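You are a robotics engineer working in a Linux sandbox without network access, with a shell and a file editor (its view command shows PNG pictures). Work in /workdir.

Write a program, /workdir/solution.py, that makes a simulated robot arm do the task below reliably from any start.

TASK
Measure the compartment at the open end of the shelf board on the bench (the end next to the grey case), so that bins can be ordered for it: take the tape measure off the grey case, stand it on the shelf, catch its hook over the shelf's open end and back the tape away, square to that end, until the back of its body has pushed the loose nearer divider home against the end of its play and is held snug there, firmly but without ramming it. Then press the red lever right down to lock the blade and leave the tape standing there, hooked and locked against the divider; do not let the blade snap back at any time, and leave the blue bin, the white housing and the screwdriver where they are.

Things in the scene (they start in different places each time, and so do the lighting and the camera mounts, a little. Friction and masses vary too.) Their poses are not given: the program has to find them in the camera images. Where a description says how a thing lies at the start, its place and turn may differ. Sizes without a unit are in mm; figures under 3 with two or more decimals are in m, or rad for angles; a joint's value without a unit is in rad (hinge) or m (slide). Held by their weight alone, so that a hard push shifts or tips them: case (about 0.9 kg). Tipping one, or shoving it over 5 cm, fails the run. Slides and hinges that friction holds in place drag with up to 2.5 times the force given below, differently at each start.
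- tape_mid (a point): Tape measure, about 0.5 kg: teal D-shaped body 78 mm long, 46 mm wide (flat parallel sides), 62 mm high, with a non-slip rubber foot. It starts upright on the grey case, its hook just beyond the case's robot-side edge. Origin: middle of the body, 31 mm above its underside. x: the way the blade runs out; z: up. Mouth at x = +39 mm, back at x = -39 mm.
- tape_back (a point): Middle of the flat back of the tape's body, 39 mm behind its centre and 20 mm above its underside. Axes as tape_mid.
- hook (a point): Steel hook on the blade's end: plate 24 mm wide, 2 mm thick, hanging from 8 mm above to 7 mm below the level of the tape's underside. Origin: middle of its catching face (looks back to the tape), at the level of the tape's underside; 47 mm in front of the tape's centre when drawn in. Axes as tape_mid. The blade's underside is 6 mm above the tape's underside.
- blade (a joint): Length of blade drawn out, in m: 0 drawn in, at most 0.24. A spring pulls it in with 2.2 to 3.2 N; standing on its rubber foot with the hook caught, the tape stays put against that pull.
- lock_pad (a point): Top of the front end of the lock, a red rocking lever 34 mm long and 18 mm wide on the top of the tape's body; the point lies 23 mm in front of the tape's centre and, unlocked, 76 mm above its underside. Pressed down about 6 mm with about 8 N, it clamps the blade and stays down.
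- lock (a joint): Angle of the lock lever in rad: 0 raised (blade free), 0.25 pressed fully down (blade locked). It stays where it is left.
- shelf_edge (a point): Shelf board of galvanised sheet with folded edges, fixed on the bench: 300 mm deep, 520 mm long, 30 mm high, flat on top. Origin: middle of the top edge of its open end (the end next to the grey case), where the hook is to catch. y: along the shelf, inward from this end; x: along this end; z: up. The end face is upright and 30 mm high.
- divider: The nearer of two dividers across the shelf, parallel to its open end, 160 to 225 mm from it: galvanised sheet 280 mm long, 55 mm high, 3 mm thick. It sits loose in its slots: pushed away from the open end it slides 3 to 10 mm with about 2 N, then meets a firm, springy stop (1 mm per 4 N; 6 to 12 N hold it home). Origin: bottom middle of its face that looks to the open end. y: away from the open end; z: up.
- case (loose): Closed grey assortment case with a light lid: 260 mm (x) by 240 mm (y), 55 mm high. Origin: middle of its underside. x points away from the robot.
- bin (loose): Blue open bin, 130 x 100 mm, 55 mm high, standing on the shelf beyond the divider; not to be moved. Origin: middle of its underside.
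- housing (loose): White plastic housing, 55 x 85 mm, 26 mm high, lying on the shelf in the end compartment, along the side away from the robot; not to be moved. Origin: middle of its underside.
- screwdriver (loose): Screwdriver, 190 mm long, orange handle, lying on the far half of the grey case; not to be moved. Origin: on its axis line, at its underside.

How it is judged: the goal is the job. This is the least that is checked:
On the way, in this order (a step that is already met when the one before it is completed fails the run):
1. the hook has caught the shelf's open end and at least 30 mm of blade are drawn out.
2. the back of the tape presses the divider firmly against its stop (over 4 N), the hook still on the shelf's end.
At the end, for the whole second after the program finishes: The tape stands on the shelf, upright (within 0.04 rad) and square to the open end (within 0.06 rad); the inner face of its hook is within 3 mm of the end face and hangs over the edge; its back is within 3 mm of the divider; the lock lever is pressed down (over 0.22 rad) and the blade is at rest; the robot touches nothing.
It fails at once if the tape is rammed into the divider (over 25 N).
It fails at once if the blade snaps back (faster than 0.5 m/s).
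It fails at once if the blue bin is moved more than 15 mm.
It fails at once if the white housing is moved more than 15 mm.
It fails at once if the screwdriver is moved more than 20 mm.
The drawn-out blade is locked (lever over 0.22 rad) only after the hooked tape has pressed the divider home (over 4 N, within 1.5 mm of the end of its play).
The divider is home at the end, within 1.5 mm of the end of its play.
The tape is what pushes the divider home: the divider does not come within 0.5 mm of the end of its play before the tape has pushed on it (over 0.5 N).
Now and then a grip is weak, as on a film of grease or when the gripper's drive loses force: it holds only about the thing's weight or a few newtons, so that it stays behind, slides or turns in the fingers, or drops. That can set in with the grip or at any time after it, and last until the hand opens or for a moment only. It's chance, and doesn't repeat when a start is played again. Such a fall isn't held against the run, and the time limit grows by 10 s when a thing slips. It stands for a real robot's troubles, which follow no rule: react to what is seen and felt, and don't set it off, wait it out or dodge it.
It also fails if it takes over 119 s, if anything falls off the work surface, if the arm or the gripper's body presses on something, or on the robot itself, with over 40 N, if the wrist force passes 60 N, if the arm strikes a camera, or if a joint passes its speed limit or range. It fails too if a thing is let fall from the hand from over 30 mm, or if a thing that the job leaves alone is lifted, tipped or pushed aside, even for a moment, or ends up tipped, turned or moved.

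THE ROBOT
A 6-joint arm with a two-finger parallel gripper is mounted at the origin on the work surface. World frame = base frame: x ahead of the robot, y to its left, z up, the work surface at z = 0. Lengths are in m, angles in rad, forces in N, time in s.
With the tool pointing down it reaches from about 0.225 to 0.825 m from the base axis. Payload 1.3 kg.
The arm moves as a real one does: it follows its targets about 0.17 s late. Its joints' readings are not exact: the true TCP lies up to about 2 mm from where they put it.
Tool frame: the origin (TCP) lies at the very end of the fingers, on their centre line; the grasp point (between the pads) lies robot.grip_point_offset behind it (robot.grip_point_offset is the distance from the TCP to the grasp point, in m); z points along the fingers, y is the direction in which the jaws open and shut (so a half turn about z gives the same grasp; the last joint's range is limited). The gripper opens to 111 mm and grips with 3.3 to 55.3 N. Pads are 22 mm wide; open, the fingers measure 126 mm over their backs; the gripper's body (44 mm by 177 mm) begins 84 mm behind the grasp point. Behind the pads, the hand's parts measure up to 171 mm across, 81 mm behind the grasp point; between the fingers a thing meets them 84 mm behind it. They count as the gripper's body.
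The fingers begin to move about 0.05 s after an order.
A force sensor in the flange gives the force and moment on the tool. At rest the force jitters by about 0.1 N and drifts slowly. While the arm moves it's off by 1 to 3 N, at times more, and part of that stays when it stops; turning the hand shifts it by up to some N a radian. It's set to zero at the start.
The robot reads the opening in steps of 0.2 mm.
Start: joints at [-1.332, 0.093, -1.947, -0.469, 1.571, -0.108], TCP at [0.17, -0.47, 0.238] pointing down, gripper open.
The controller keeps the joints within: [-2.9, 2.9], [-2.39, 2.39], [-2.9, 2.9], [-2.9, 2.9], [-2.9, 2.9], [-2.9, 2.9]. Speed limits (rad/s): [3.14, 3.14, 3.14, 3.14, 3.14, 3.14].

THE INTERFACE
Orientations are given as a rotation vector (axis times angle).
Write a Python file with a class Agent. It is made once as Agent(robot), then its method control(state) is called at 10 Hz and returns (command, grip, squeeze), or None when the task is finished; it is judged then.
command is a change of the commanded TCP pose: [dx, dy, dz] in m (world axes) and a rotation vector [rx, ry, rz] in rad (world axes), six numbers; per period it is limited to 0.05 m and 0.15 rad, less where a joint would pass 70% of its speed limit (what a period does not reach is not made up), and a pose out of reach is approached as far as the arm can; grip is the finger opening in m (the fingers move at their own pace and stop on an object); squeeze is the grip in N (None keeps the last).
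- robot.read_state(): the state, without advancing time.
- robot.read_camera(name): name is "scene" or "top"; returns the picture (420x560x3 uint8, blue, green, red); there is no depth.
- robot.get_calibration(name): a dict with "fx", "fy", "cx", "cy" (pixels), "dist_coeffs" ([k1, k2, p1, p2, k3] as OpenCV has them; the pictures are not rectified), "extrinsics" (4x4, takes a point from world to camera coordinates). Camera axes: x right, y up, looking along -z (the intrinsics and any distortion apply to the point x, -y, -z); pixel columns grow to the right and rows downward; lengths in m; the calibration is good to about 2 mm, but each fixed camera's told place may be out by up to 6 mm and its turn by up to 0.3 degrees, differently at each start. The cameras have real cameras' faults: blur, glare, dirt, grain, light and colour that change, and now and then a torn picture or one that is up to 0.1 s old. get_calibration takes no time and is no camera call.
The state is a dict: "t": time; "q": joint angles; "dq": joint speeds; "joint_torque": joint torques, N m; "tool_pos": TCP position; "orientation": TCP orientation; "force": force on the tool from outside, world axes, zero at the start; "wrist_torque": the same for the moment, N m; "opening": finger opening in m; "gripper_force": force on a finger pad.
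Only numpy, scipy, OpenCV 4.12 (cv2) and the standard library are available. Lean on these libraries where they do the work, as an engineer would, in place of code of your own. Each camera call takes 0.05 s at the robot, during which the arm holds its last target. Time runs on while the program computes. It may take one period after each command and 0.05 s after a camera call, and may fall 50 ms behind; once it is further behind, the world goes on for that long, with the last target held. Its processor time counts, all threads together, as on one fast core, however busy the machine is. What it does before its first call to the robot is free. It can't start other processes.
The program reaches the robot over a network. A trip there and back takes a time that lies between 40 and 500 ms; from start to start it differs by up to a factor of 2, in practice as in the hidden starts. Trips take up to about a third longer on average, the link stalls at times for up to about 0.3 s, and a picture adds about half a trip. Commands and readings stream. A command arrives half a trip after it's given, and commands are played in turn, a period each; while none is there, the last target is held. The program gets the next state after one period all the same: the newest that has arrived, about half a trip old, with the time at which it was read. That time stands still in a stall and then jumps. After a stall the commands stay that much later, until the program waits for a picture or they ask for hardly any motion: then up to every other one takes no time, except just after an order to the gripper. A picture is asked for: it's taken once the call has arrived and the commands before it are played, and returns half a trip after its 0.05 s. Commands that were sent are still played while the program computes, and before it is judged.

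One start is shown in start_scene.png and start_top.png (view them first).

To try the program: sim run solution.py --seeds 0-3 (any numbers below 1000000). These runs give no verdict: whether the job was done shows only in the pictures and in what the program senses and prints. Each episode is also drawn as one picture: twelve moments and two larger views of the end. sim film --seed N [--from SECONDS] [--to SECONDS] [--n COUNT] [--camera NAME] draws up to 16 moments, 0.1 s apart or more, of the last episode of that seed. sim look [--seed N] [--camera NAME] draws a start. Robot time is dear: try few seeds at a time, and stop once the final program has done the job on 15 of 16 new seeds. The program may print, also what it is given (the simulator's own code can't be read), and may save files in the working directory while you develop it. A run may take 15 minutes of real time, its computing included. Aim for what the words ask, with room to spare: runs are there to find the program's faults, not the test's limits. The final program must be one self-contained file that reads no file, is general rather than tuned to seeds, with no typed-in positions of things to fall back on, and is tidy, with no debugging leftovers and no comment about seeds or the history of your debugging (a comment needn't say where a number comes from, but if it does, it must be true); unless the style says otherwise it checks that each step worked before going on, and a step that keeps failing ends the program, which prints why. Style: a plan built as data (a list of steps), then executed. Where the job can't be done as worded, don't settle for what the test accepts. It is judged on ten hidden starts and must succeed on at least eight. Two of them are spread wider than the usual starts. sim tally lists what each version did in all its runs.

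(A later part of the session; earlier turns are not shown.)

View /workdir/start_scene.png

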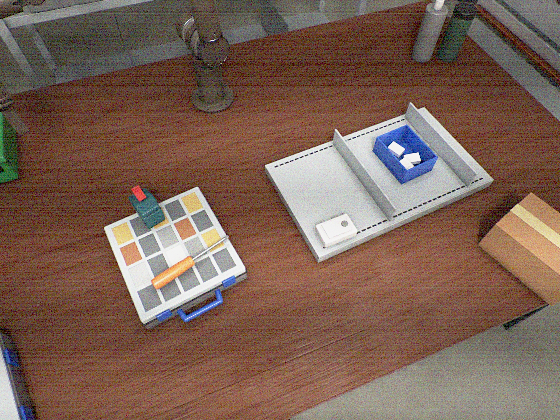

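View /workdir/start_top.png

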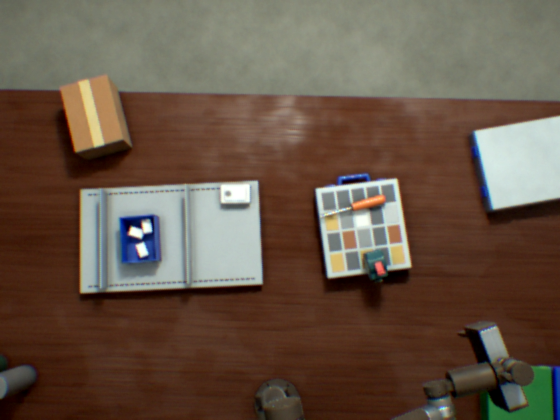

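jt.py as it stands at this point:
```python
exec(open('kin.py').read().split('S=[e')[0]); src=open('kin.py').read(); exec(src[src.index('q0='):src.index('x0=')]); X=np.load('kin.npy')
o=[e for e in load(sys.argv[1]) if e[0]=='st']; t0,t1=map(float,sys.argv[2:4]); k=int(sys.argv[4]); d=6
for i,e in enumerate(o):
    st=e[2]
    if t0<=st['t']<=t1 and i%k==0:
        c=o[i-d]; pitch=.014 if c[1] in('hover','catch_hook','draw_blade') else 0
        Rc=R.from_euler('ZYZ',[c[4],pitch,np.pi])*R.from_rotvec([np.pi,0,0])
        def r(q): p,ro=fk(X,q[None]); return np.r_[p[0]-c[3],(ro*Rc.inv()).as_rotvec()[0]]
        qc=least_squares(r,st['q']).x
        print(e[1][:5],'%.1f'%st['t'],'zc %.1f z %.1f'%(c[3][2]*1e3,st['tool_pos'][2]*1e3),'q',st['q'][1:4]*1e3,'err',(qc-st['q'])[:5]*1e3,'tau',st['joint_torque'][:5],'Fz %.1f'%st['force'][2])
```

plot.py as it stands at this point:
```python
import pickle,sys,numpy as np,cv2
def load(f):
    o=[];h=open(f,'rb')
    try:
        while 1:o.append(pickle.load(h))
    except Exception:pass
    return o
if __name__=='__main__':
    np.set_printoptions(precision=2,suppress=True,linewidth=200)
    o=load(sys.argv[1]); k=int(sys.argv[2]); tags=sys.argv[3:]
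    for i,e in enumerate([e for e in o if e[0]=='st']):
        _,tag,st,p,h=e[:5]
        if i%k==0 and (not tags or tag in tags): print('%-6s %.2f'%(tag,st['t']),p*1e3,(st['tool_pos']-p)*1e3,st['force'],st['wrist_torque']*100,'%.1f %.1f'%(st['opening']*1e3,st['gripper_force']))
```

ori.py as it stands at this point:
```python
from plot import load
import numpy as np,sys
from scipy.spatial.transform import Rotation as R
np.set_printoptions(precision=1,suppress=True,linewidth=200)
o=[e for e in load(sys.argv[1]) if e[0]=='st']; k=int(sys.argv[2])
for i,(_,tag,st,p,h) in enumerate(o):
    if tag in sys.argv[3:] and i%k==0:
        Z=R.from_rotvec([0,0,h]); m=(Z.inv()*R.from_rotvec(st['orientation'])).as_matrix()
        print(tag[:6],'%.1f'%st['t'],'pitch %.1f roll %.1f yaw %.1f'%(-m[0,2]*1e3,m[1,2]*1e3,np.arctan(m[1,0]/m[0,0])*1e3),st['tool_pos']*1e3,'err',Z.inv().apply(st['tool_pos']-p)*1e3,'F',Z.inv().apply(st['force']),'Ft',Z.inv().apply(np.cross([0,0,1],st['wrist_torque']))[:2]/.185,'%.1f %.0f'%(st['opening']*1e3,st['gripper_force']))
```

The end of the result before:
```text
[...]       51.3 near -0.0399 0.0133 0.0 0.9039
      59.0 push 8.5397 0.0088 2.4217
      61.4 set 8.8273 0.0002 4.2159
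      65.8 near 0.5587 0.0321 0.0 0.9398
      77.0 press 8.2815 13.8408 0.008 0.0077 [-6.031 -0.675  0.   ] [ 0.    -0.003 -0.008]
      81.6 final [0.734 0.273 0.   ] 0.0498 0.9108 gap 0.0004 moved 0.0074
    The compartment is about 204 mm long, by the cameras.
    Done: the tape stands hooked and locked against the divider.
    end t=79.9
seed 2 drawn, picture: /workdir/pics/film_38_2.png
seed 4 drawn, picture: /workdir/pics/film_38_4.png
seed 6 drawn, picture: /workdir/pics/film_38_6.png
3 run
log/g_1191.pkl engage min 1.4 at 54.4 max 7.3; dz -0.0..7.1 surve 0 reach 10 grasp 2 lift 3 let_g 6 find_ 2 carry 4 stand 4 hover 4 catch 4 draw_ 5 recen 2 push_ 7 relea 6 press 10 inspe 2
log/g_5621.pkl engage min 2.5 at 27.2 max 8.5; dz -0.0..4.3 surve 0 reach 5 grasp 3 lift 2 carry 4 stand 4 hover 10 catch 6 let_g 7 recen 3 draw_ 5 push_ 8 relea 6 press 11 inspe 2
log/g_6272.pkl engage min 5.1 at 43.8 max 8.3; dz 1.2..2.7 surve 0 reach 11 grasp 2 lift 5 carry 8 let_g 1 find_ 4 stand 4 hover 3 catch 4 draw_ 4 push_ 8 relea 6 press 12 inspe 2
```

```bash
cd /workdir; python3 jt.py log/g_1191.pkl 48 56.5 2;  python3 plot.py log/g_1191.pkl 2 hover catch_hook draw_blade| awk '$2>51'; python3 ori.py log/g_5621.pkl 3 hover catch_hook let_go | awk '$2>23.5'
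```

```text
recen 48.6 zc 42.6 z 42.4 q [  613.  -1915.2  -958.6] err [  7.3   0.7   3.7   4.1 -14.7] tau [ -1.7 -10.5   3.9  -3.1   0.1] Fz 0.1
recen 48.8 zc 42.6 z 42.4 q [  613.  -1915.3  -958.5] err [  7.3   0.7   3.7   4.1 -14.7] tau [ -1.7 -10.5   3.9  -3.1   0.1] Fz 0.2
recen 49.0 zc 42.6 z 42.4 q [  613.  -1915.2  -958.5] err [  7.3   0.7   3.7   4.1 -14.7] tau [ -1.7 -10.5   3.9  -3.1   0.1] Fz -0.1
recen 49.2 zc 42.7 z 41.5 q [  613.  -1917.8  -958.5] err [  1.6  -1.5   2.    2.  -11.7] tau [ -1.8 -14.7   3.9  -3.2  -0.1] Fz 0.4
recen 49.4 zc 43.0 z 40.1 q [  613.  -1922.2  -959.3] err [-3.9 -5.1 -0.3 -0.3 -4.4] tau [ -1.7 -21.    3.9  -3.1  -0.1] Fz 1.2
recen 49.6 zc 43.0 z 39.9 q [  612.1 -1924.2  -959.4] err [ 2.  -4.7  0.5 -0.8 -1.3] tau [ -1.6 -23.3   4.   -3.2  -0.1] Fz -0.5
recen 49.8 zc 43.0 z 42.2 q [  608.3 -1924.1  -959.5] err [ 5.8 -1.   0.4 -0.7 -0.9] tau [ -0.4 -23.    3.9  -3.2  -0.1] Fz 0.1
recen 50.0 zc 43.0 z 42.9 q [  607.1 -1924.1  -959.5] err [ 5.7  0.2  0.5 -0.7 -0.9] tau [  1.7 -23.    3.9  -3.2  -0.1] Fz 0.1
recen 50.2 zc 43.0 z 43.0 q [  606.8 -1924.1  -959.5] err [ 4.5  0.5  0.5 -0.7 -0.9] tau [  1.6 -23.1   3.9  -3.2  -0.1] Fz 0.2
recen 50.4 zc 43.0 z 43.1 q [  606.8 -1924.1  -959.5] err [ 2.4  0.6  0.5 -0.7 -0.9] tau [  1.6 -23.1   3.9  -3.2  -0.1] Fz -1.0
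recen 50.6 zc 43.0 z 43.1 q [  606.8 -1924.1  -959.5] err [ 1.4  0.6  0.5 -0.7 -0.9] tau [  1.6 -23.1   3.9  -3.2  -0.2] Fz -1.0
grasp 50.8 zc 43.0 z 43.1 q [  606.8 -1924.1  -959.5] err [ 1.2  0.6  0.5 -0.7 -0.9] tau [  1.7 -23.1   3.9  -3.2  -0.1] Fz -1.4
grasp 51.0 zc 43.0 z 43.1 q [  606.8 -1924.1  -959.5] err [ 1.2  0.6  0.5 -0.7 -0.9] tau [  1.7 -23.1   3.9  -3.2  -0.1] Fz -1.1
grasp 51.2 zc 43.0 z 43.1 q [  606.8 -1924.1  -959.5] err [ 1.2  0.6  0.5 -0.7 -0.9] tau [  1.7 -23.1   3.9  -3.2  -0.1] Fz -1.1
grasp 51.4 zc 43.0 z 43.1 q [  606.8 -1924.   -959.6] err [ 1.2  0.5  0.4 -0.6 -0.7] tau [  1.7 -23.1   3.9  -3.2  -0.1] Fz -1.4
hover 51.6 zc 43.0 z 43.1 q [  606.8 -1924.1  -959.6] err [ 1.3  0.5  0.4 -0.5 -0.8] tau [  1.7 -23.1   3.9  -3.2  -0.1] Fz -1.2
hover 51.8 zc 43.0 z 43.1 q [  606.8 -1924.1  -959.6] err [ 1.3  0.5  0.4 -0.6 -0.7] tau [  1.7 -23.1   3.9  -3.2  -0.1] Fz -1.3
hover 52.0 zc 43.0 z 43.1 q [  606.7 -1924.1  -959.5] err [ 1.4  0.6  0.5 -0.7 -1. ] tau [ -0.1 -24.7   3.6  -2.8   0.2] Fz -3.0
hover 52.2 zc 44.8 z 43.1 q [  605.3 -1926.   -958.7] err [-2.3 -2.3  0.9 -0.5 11.7] tau [ -0.6 -26.2   4.5  -2.2   0.7] Fz -5.2
hover 52.4 zc 45.5 z 43.8 q [  603.  -1927.4  -957.6] err [ 0.5 -1.3  2.6  0.   2.5] tau [ -0.5 -27.    5.7  -1.6   0.8] Fz -6.4
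catch 52.6 zc 45.5 z 44.2 q [  602.1 -1927.5  -956.7] err [ 1.3 -0.4  2.6 -0.8 -0.1] tau [ -0.5 -27.5   6.7  -1.8   0.8] Fz -7.0
catch 52.8 zc 45.5 z 44.3 q [  601.7 -1927.6  -956.5] err [ 1.4 -0.   2.7 -1.  -0.7] tau [ -0.5 -27.6   7.5  -1.8   0.8] Fz -6.9
catch 53.0 zc 45.5 z 44.4 q [  601.5 -1927.7  -956.3] err [ 1.5  0.3  2.8 -1.2 -1.1] tau [ -0.5 -27.7   8.7  -1.8   0.7] Fz -7.0
catch 53.2 zc 45.5 z 44.5 q [  601.3 -1927.7  -956.2] err [ 1.5  0.4  2.9 -1.3 -1.3] tau [ -0.5 -27.8   9.8  -1.8   0.7] Fz -7.3
draw_ 53.9 zc 45.5 z 44.7 q [  601.3 -1926.7  -954.9] err [ 1.5  0.4  1.8 -2.6 -2.1] tau [ -0.5 -27.9  12.2  -2.1   0.6] Fz -7.6
draw_ 54.1 zc 45.5 z 44.7 q [  601.3 -1926.3  -954.4] err [ 1.4  0.4  1.4 -3.1 -2.3] tau [ -0.4 -27.3  12.6  -2.1   0.6] Fz -8.1
draw_ 54.3 zc 45.5 z 48.4 q [  601.2 -1913.8  -949.2] err [  1.4   0.6 -11.1  -8.3  -1.8] tau [  1.8 -15.3  12.6  -2.2   0.5] Fz -6.6
draw_ 54.5 zc 45.1 z 49.5 q [  603.8 -1905.1  -946.5] err [ 4.5  8.   0.5 -0.9  0.6] tau [  3.5 -11.9  12.7  -2.2   0.5] Fz -5.5
draw_ 54.6 zc 45.1 z 48.1 q [  609.1 -1900.1  -946.4] err [ 2.8  4.1 -1.5  0.4  1.4] tau [  3.4 -11.4  11.6  -1.9   0.7] Fz -3.6
draw_ 54.8 zc 45.1 z 46.6 q [  612.9 -1897.3  -944.6] err [ 1.6  1.7 -1.3  0.1  1.2] tau [  3.4 -11.3  11.3  -1.8   0.9] Fz -4.6
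draw_ 55.0 zc 45.1 z 45.5 q [  615.4 -1895.5  -942.6] err [ 1.2  0.7 -0.  -0.3  0.5] tau [  3.4 -11.4  11.4  -1.8   1. ] Fz -5.3
draw_ 55.3 zc 45.1 z 45.3 q [  617.4 -1891.8  -940.6] err [ 0.   0.2 -0.4 -0.6 -0.4] tau [  3.5 -11.5  11.3  -1.7   1. ] Fz -4.5
draw_ 55.5 zc 45.1 z 45.2 q [  618.8 -1888.8  -939. ] err [ 0.6  0.3 -0.1 -0.5 -0.8] tau [  3.5 -11.6  11.2  -1.7   1. ] Fz -5.8
draw_ 55.6 zc 45.1 z 45.1 q [  620.4 -1885.7  -937.2] err [ 0.6  0.3  0.1 -0.7 -0.9] tau [  3.5 -11.7  11.2  -1.7   1. ] Fz -5.0
draw_ 55.9 zc 45.1 z 45.1 q [  622.2 -1881.8  -935. ] err [-0.5  0.  -0.4 -1.  -0.9] tau [  3.5 -11.7  11.3  -1.7   0.9] Fz -4.9
draw_ 56.1 zc 45.1 z 45.1 q [  623.7 -1878.5  -933.4] err [-0.   0.2 -0.  -0.9 -1.1] tau [  3.3 -11.8  11.3  -1.7   0.9] Fz -5.2
draw_ 56.2 zc 45.1 z 45.1 q [  624.1 -1877.5  -932.9] err [ 1.5  0.7  0.8 -0.4 -1. ] tau [  3.4 -11.8  11.3  -1.7   0.9] Fz -5.7
hover  51.63 [585.89  53.91  44.85] [-0.18 -0.56 -1.78] [ 7.71  2.47 -1.18] [  9.08 -32.61   9.41] 45.7 45.0
hover  51.83 [585.89  53.91  45.46] [-0.17 -0.57 -2.4 ] [ 7.68  2.14 -1.27] [  8.3  -32.09   9.21] 45.7 45.0
hover  52.03 [585.89  53.91  45.46] [-0.21 -0.59 -2.38] [ 9.09  1.81 -3.01] [ -0.5  -59.12   7.7 ] 45.7 45.0
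hover  52.17 [585.89  53.91  45.46] [-1.03 -1.29 -2.34] [ 9.49  0.32 -5.22] [-40.5  -69.03  23.43] 45.7 45.0
hover  52.42 [585.89  53.91  45.46] [-1.45 -0.86 -1.66] [ 8.02 -0.15 -6.36] [-46.21 -44.37  18.88] 45.7 45.0
catch_hook 52.63 [585.89  53.91  45.46] [-1.48 -0.71 -1.27] [ 8.37 -0.29 -7.05] [-42.74 -49.64  19.78] 45.7 45.0
catch_hook 52.78 [585.89  53.91  45.46] [-1.52 -0.67 -1.14] [ 8.61 -0.18 -6.92] [-41.3  -47.84  20.12] 45.7 45.0
catch_hook 53.02 [585.89  53.91  45.46] [-1.55 -0.61 -1.02] [ 7.77 -0.23 -7.  ] [-38.95 -45.18  18.91] 45.7 45.0
catch_hook 53.21 [585.89  53.91  45.46] [-1.57 -0.58 -0.96] [ 7.65 -0.39 -7.26] [-38.6  -43.03  17.49] 45.7 45.0
draw_blade 53.88 [591.8   57.18  45.1 ] [-7.25 -3.63 -0.44] [ 6.68  0.37 -7.62] [-31.6  -22.82  10.4 ] 45.7 45.0
draw_blade 54.08 [592.32  61.14  45.1 ] [-7.69 -7.55 -0.39] [ 6.17  0.18 -8.14] [-30.33 -16.73   9.24] 45.7 45.0
draw_blade 54.26 [592.83  65.11  45.1 ] [ -3.13 -11.62   3.3 ] [ 5.8  -0.38 -6.6 ] [-39.52   8.85  -2.06] 45.7 45.0
draw_blade 54.46 [593.35  69.08  45.1 ] [ -0.49 -14.68   4.43] [ 5.17  0.13 -5.46] [-52.76  14.79  -0.9 ] 45.7 45.0
draw_blade 54.65 [593.86  73.04  45.1 ] [  0.13 -13.89   3.04] [ 5.61 -0.07 -3.59] [-62.08  -4.62   5.85] 45.7 45.0
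draw_blade 54.84 [594.38  77.01  45.1 ] [ -0.48 -13.09   1.53] [ 6.14 -0.93 -4.59] [-61.56 -17.     6.75] 45.7 45.0
draw_blade 55.03 [594.9   80.98  45.1 ] [ -1.41 -12.71   0.35] [ 7.08  0.   -5.26] [-61.65 -19.82   9.19] 45.7 45.0
draw_blade 55.27 [595.41  84.94  45.1 ] [ -1.44 -11.81   0.18] [ 7.17 -0.13 -4.52] [-62.63 -28.53  13.72] 45.7 45.0
draw_blade 55.45 [595.93  88.91  45.1 ] [ -1.52 -12.1    0.12] [ 7.2  -0.17 -5.78] [-61.24 -34.96  17.26] 45.7 45.0
draw_blade 55.65 [596.19  90.89  45.1 ] [ -1.42 -10.1    0.01] [ 8.06 -0.36 -5.03] [-61.58 -38.65  19.69] 45.7 45.0
draw_blade 55.88 [596.19  90.89  45.1 ] [-0.87 -5.47 -0.01] [ 7.91 -0.57 -4.92] [-61.64 -39.72  20.32] 45.7 45.0
draw_blade 56.08 [596.19  90.89  45.1 ] [-0.4  -1.74  0.03] [ 7.85  0.04 -5.17] [-59.88 -38.65  20.61] 45.7 45.0
draw_blade 56.25 [596.19  90.89  45.1 ] [-0.27 -0.68  0.04] [ 8.03 -0.65 -5.73] [-60.21 -38.89  21.79] 45.7 45.0
catch_ 23.7 pitch 15.9 roll -2.8 yaw 0.1 [ 548.  -103.4   47.6] err [ 7.  -1.  -0.5] F [-1.6 -3.4 -5.3] Ft [0.3 0.2] 45.7 45
catch_ 24.1 pitch 15.3 roll -4.8 yaw -1.2 [ 547.6 -102.2   47.2] err [11.8 -1.6 -1. ] F [-0.7 -2.5 -5.4] Ft [0.7 0.2] 45.7 45
catch_ 24.3 pitch 16.6 roll -7.0 yaw 0.8 [549.1 -95.7  46.9] err [11.2 -0.8 -0.9] F [-0.5 -2.9 -6.5] Ft [0.2 0.3] 45.7 45
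catch_ 24.6 pitch 16.3 roll -6.0 yaw 0.9 [550.8 -90.4  47.4] err [11.7  0.2 -0.1] F [-0.6 -2.5 -5.8] Ft [0.2 0.2] 45.7 45
catch_ 25.0 pitch 10.3 roll -3.7 yaw -1.4 [552.5 -86.1  48.6] err [13.3  1.3  1.4] F [ 1.  -5.4 -0.4] Ft [ 2.6 -3.4] 45.7 45
catch_ 25.2 pitch 12.3 roll -2.9 yaw -14.9 [553.6 -80.3  48.6] err [13.4  1.7  1.7] F [ 1.6 -3.  -3.8] Ft [3.7 0.2] 45.7 45
catch_ 25.5 pitch 7.5 roll -3.0 yaw -11.4 [554.1 -76.9  48.7] err [15.9  1.8  2.1] F [ 5.  -3.8 -1.9] Ft [ 5.9 -0.7] 45.7 45
catch_ 25.9 pitch 8.4 roll -2.7 yaw -10.9 [555.1 -70.   48.7] err [15.   1.9  2.1] F [ 4.  -4.  -2.8] Ft [ 5.4 -1.2] 45.7 45
catch_ 26.1 pitch 2.0 roll -2.5 yaw -10.5 [555.4 -68.2  48.8] err [19.2  2.   2.2] F [ 7.3 -5.6 -0.1] Ft [ 8.  -3.3] 45.7 45
catch_ 26.4 pitch 8.8 roll -1.0 yaw -7.5 [556.8 -59.5  48.5] err [16.3  2.4  2. ] F [ 5.3 -5.6 -1.7] Ft [ 6.  -2.1] 45.7 45
catch_ 26.7 pitch 11.7 roll -0.0 yaw -4.9 [557.9 -52.   48.6] err [10.7  2.6  2. ] F [ 3.1 -2.6 -2.8] Ft [4.9 0.3] 45.7 45
catch_ 27.0 pitch 4.3 roll 0.0 yaw -3.7 [558.2 -49.6  48.6] err [8.3 2.5 2. ] F [ 7.4 -4.9  1. ] Ft [ 8.5 -1.7] 45.7 45
let_go 27.4 pitch -3.1 roll 0.3 yaw -3.1 [558.3 -49.4  48.8] err [7.3 2.3 2.3] F [ 9.5 -5.4  2.5] Ft [10.6 -2.1] 45.7 45
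let_go 28.2 pitch -3.1 roll 0.3 yaw -3.1 [558.3 -49.4  48.8] err [0.8 0.2 2.3] F [ 9.7 -4.9  2. ] Ft [10.6 -2.1] 45.7 45
let_go 28.5 pitch -3.1 roll 0.3 yaw -3.0 [558.3 -49.4  48.8] err [0.  0.  2.3] F [ 9.7 -4.7  2.1] Ft [10.5 -2.1] 45.7 45
let_go 28.8 pitch 0.4 roll 0.0 yaw -0.8 [558.4 -49.5  48.7] err [0.1 0.1 2.1] F [ 7.9 -8.5  7.4] Ft [ 8.7 -6.9] 45.7 45
let_go 29.1 pitch 1.7 roll -0.0 yaw 1.6 [558.5 -49.5  48.6] err [0.1 0.2 2.1] F [ 7.  -9.8  7.7] Ft [ 8.  -7.8] 45.7 45
let_go 29.4 pitch 1.7 roll -0.0 yaw 1.6 [558.5 -49.5  48.6] err [0.1 0.2 2.1] F [ 7.1 -9.6  8.3] Ft [ 8.  -7.9] 45.7 45
let_go 29.6 pitch 2.8 roll -0.2 yaw -0.5 [558.6 -49.2  48.4] err [-0.2  0.3  1.8] F [ 7.  -8.   6.5] Ft [ 7.7 -6. ] 45.9 8
let_go 30.0 pitch 2.5 roll -0.2 yaw -0.5 [558.6 -49.2  48.4] err [-0.2  0.3  1.8] F [ 7.  -8.2  5.7] Ft [ 7.8 -5.9] 45.9 8
let_go 30.3 pitch 16.5 roll -2.6 yaw 3.9 [559.5 -46.8  47. ] err [-2.7  0.9  0.4] F [ 0.2 -2.7 -0.4] Ft [ 1.3 -0.1] 75.4 0
let_go 30.5 pitch 25.7 roll -4.2 yaw 9.9 [559.7 -41.2  46.5] err [-8.3  0.5 -0. ] F [-1.5 -3.  -0.9] Ft [-0.  0.] 76.0 0
let_go 30.8 pitch 21.1 roll -3.6 yaw 1.4 [559.6 -47.1  46.8] err [-2.4  1.1  0.2] F [-1.8 -2.9 -0.3] Ft [-0.   0.2] 76.0 0
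hover 34.3 pitch 0.8 roll -5.5 yaw -6.8 [559.2 -54.1  42.8] err [ 0.1  0.6 -1.9] F [-1.9 -2.9 -1. ] Ft [ 0.1 -0.9] 45.7 45
hover 34.6 pitch 0.9 roll -5.5 yaw -6.8 [559.2 -54.1  42.8] err [ 0.1  0.6 -2.4] F [-1.9 -3.  -1. ] Ft [ 0.1 -0.9] 45.7 45
hover 34.9 pitch 6.0 roll -5.7 yaw -4.4 [559.2 -54.   42.8] err [ 0.1  0.5 -2.4] F [-1.4 -4.4  0.2] Ft [ 1.4 -2.1] 45.7 45
hover 35.2 pitch 12.5 roll -7.2 yaw -2.4 [559.1 -54.1  42.9] err [ 0.1  0.5 -2.3] F [-1.5 -4.4  3.2] Ft [ 2.3 -1.6] 45.7 45
hover 35.5 pitch 13.3 roll -9.0 yaw 5.8 [558.5 -54.2  43.1] err [ 0.3 -0.1 -2.1] F [ 0.3 -1.2 -3.3] Ft [3.6 1.8] 45.7 45
hover 35.8 pitch 17.6 roll -10.1 yaw 5.1 [558.1 -53.1  43.4] err [-0.7 -0.6 -1.8] F [ 0.2 -0.9 -5.6] Ft [3.1 1.7] 45.7 45
catch_ 36.1 pitch 19.4 roll -10.2 yaw 2.6 [558.2 -51.6  43.7] err [ 1.8 -1.3 -1.1] F [ 0.6 -1.4 -7.3] Ft [2.5 1.8] 45.7 45
catch_ 36.4 pitch 19.7 roll -10.2 yaw 1.1 [558.1 -51.4  43.9] err [ 7.6 -1.4 -0.9] F [ 0.6 -2.3 -7.6] Ft [2.5 1.5] 45.7 45
catch_ 36.7 pitch 19.0 roll -10.1 yaw 1.0 [558.5 -47.4  44. ] err [ 7.6 -1.5 -0.8] F [ 1.  -1.5 -6.8] Ft [2.6 1.7] 45.7 45
catch_ 37.0 pitch 16.8 roll -8.4 yaw -4.8 [559.7 -42.3  44.5] err [ 2.4 -1.  -0.4] F [ 1.4 -2.8 -7.2] Ft [2.5 0.2] 45.7 45
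catch_ 37.3 pitch 15.7 roll -6.0 yaw -6.8 [560.8 -38.8  45.1] err [-1.2 -0.2  0.2] F [ 0.6 -3.7 -7.1] Ft [ 2.6 -1.1] 45.7 45
catch_ 37.6 pitch 15.2 roll -2.6 yaw -2.2 [562.1 -39.1  46. ] err [-1.1  1.1  1.2] F [ 1.3 -3.7 -6.4] Ft [ 2.8 -1. ] 45.7 45
let_go 46.5 pitch 23.6 roll 0.3 yaw 4.3 [572.7  45.1  47. ] err [-5.5  1.2  2.2] F [-1.6 -3.5  0.7] Ft [ 0.1 -1.3] 45.7 45
let_go 46.8 pitch 30.6 roll -2.1 yaw 4.2 [572.3  45.1  46.8] err [2.2 0.2 1.9] F [-4.3 -7.9  4.2] Ft [-1.7 -5.5] 45.7 45
let_go 47.1 pitch 29.9 roll -2.4 yaw 3.9 [572.3  45.1  46.7] err [ 6.6 -0.1  1.9] F [-4.  -9.5  7.7] Ft [-1.9 -7.4] 45.7 45
let_go 47.4 pitch 21.4 roll -3.6 yaw 4.0 [572.4  45.   46.7] err [ 6.6 -0.1  1.9] F [  1.4 -14.6  14.1] Ft [  0.7 -13. ] 45.7 45
let_go 47.7 pitch 20.6 roll -5.4 yaw 3.6 [572.5  45.   46.7] err [ 6.6 -0.   1.9] F [  1.9 -18.1  17.3] Ft [  1.2 -17. ] 45.7 45
let_go 48.0 pitch 20.1 roll -5.5 yaw 3.5 [572.5  45.   46.7] err [ 6.6 -0.   1.9] F [  2.2 -18.1  17.5] Ft [  1.5 -17. ] 45.7 45
let_go 48.3 pitch 18.2 roll -6.0 yaw -2.3 [572.5  45.   46. ] err [6.6 0.  1.2] F [ -0.2 -13.7  12.4] Ft [  1.3 -12.4] 45.9 8
let_go 48.6 pitch 3.0 roll -4.8 yaw -0.3 [572.5  45.1  45.5] err [6.5 0.  0.7] F [  1.1 -12.3  11.2] Ft [  2.5 -10.5] 45.9 8
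let_go 48.8 pitch 7.7 roll -4.8 yaw 1.3 [573.5  45.8  44.6] err [ 5.7  1.  -0.2] F [-1.9 -2.2 -0.6] Ft [-0.1  0.6] 49.5 0
let_go 49.1 pitch 13.5 roll -4.8 yaw -0.3 [574.2  50.2  44.5] err [ 1.2  1.1 -0.3] F [-1.8 -2.2 -0.5] Ft [0. 0.] 75.8 0
let_go 49.5 pitch 15.5 roll -5.0 yaw 1.6 [574.1  52.9  44.5] err [-1.5  0.6 -0.3] F [-0.9 -2.5 -0.9] Ft [0.  0.1] 76.0 0
hover 53.8 pitch 1.9 roll -6.6 yaw -1.7 [571.7  36.3  42.5] err [-1.4 -0.2 -1.9] F [-1.3 -6.8  4.3] Ft [ 0.6 -5. ] 45.7 45
hover 54.1 pitch 1.9 roll -6.6 yaw -1.7 [571.7  36.3  42.5] err [-1.4 -0.2 -2.4] F [-0.8 -6.8  4.5] Ft [ 0.6 -4.8] 45.7 45
hover 54.4 pitch 6.0 roll -7.1 yaw -1.8 [571.7  36.3  42.5] err [-1.5 -0.2 -2.4] F [-0.  -7.4  4.9] Ft [ 2.2 -5.4] 45.7 45
hover 54.7 pitch 9.3 roll -7.5 yaw -1.9 [571.7  36.4  42.5] err [-1.5 -0.2 -2.4] F [-0.2 -8.2  5.1] Ft [ 3.2 -5.8] 45.7 45
hover 55.0 pitch 9.3 roll -7.5 yaw -1.9 [571.7  36.3  42.5] err [-1.5 -0.2 -2.4] F [-0.3 -7.9  5.2] Ft [ 3.2 -5.8] 45.7 45
hover 55.3 pitch 9.3 roll -7.5 yaw -1.9 [571.7  36.3  42.5] err [-1.5 -0.2 -2.4] F [ 0.  -8.3  5.5] Ft [ 3.2 -5.8] 45.7 45
hover 55.6 pitch 9.3 roll -7.5 yaw -1.9 [571.7  36.3  42.5] err [-1.5 -0.2 -2.4] F [ 0.1 -8.   5.5] Ft [ 3.2 -5.8] 45.7 45
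hover 55.9 pitch 9.3 roll -7.5 yaw -1.9 [571.7  36.3  42.5] err [-1.5 -0.2 -2.4] F [ 0.2 -8.1  5.8] Ft [ 3.2 -5.8] 45.7 45
hover 56.2 pitch 9.3 roll -7.5 yaw -1.9 [571.7  36.3  42.5] err [-1.5 -0.2 -3.4] F [-0.2 -8.1  5.6] Ft [ 3.2 -5.8] 45.7 45
hover 56.5 pitch 9.3 roll -7.5 yaw -1.9 [571.7  36.3  42.5] err [-1.5 -0.2 -3.4] F [ 0.3 -8.2  5.2] Ft [ 3.2 -5.8] 45.7 45
hover 56.8 pitch 9.3 roll -7.7 yaw -1.9 [571.7  36.3  42.5] err [-1.5 -0.2 -3.4] F [-0.1 -7.2  5.2] Ft [ 3.2 -5.1] 45.7 45
hover 57.1 pitch 9.3 roll -7.8 yaw -1.9 [571.7  36.4  42.5] err [-1.5 -0.2 -3.4] F [ 0.  -7.4  4.9] Ft [ 3.1 -4.9] 45.7 45
hover 57.4 pitch 9.3 roll -7.8 yaw -1.9 [571.7  36.3  42.5] err [-1.5 -0.2 -3.4] F [ 0.1 -7.6  5.4] Ft [ 3.1 -4.9] 45.7 45
hover 57.7 pitch 9.3 roll -7.8 yaw -1.9 [571.7  36.4  42.5] err [-1.5 -0.2 -3.4] F [ 0.4 -7.3  5.4] Ft [ 3.1 -5. ] 45.7 45
hover 58.0 pitch 9.3 roll -7.8 yaw -1.9 [571.7  36.3  42.5] err [-1.5 -0.2 -3.4] F [-0.  -7.6  4.9] Ft [ 3.1 -4.9] 45.7 45
hover 58.3 pitch 9.3 roll -7.8 yaw -1.9 [571.7  36.4  42.5] err [-1.5 -0.2 -3.7] F [ 0.1 -7.6  4.9] Ft [ 3.1 -4.9] 45.7 45
hover 58.6 pitch 9.3 roll -7.8 yaw -1.9 [571.7  36.3  42.5] err [-1.5 -0.2 -4.4] F [ 0.1 -7.6  5.3] Ft [ 3.1 -4.9] 45.7 45
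hover 58.9 pitch 10.5 roll -8.4 yaw -1.7 [571.7  36.3  42.6] err [-1.5 -0.2 -4.3] F [-0.5 -3.5 -0.1] Ft [ 2.9 -0.2] 45.7 45
hover 59.2 pitch 11.7 roll -12.8 yaw 6.1 [570.3  34.5  43.3] err [ 0.5 -1.4 -3.2] F [ 1.2 -2.5 -5.5] Ft [3.9 0.6] 45.7 45
catch_ 59.5 pitch 16.6 roll -11.1 yaw 4.9 [570.6  35.6  44.7] err [-0.7 -1.2 -0.3] F [ 1.4 -2.3 -6.9] Ft [2.8 0.7] 45.7 45
catch_ 59.9 pitch 18.7 roll -9.5 yaw 2.1 [571.   36.1  45.4] err [-1.1 -0.9  0.4] F [ 1.7 -1.6 -7.2] Ft [2.2 1.7] 45.7 45
catch_ 60.1 pitch 18.5 roll -5.8 yaw -2.2 [571.7  35.9  45.8] err [-1.1 -0.2  0.9] F [ 1.1 -2.8 -8. ] Ft [1.7 0.4] 45.7 45
```

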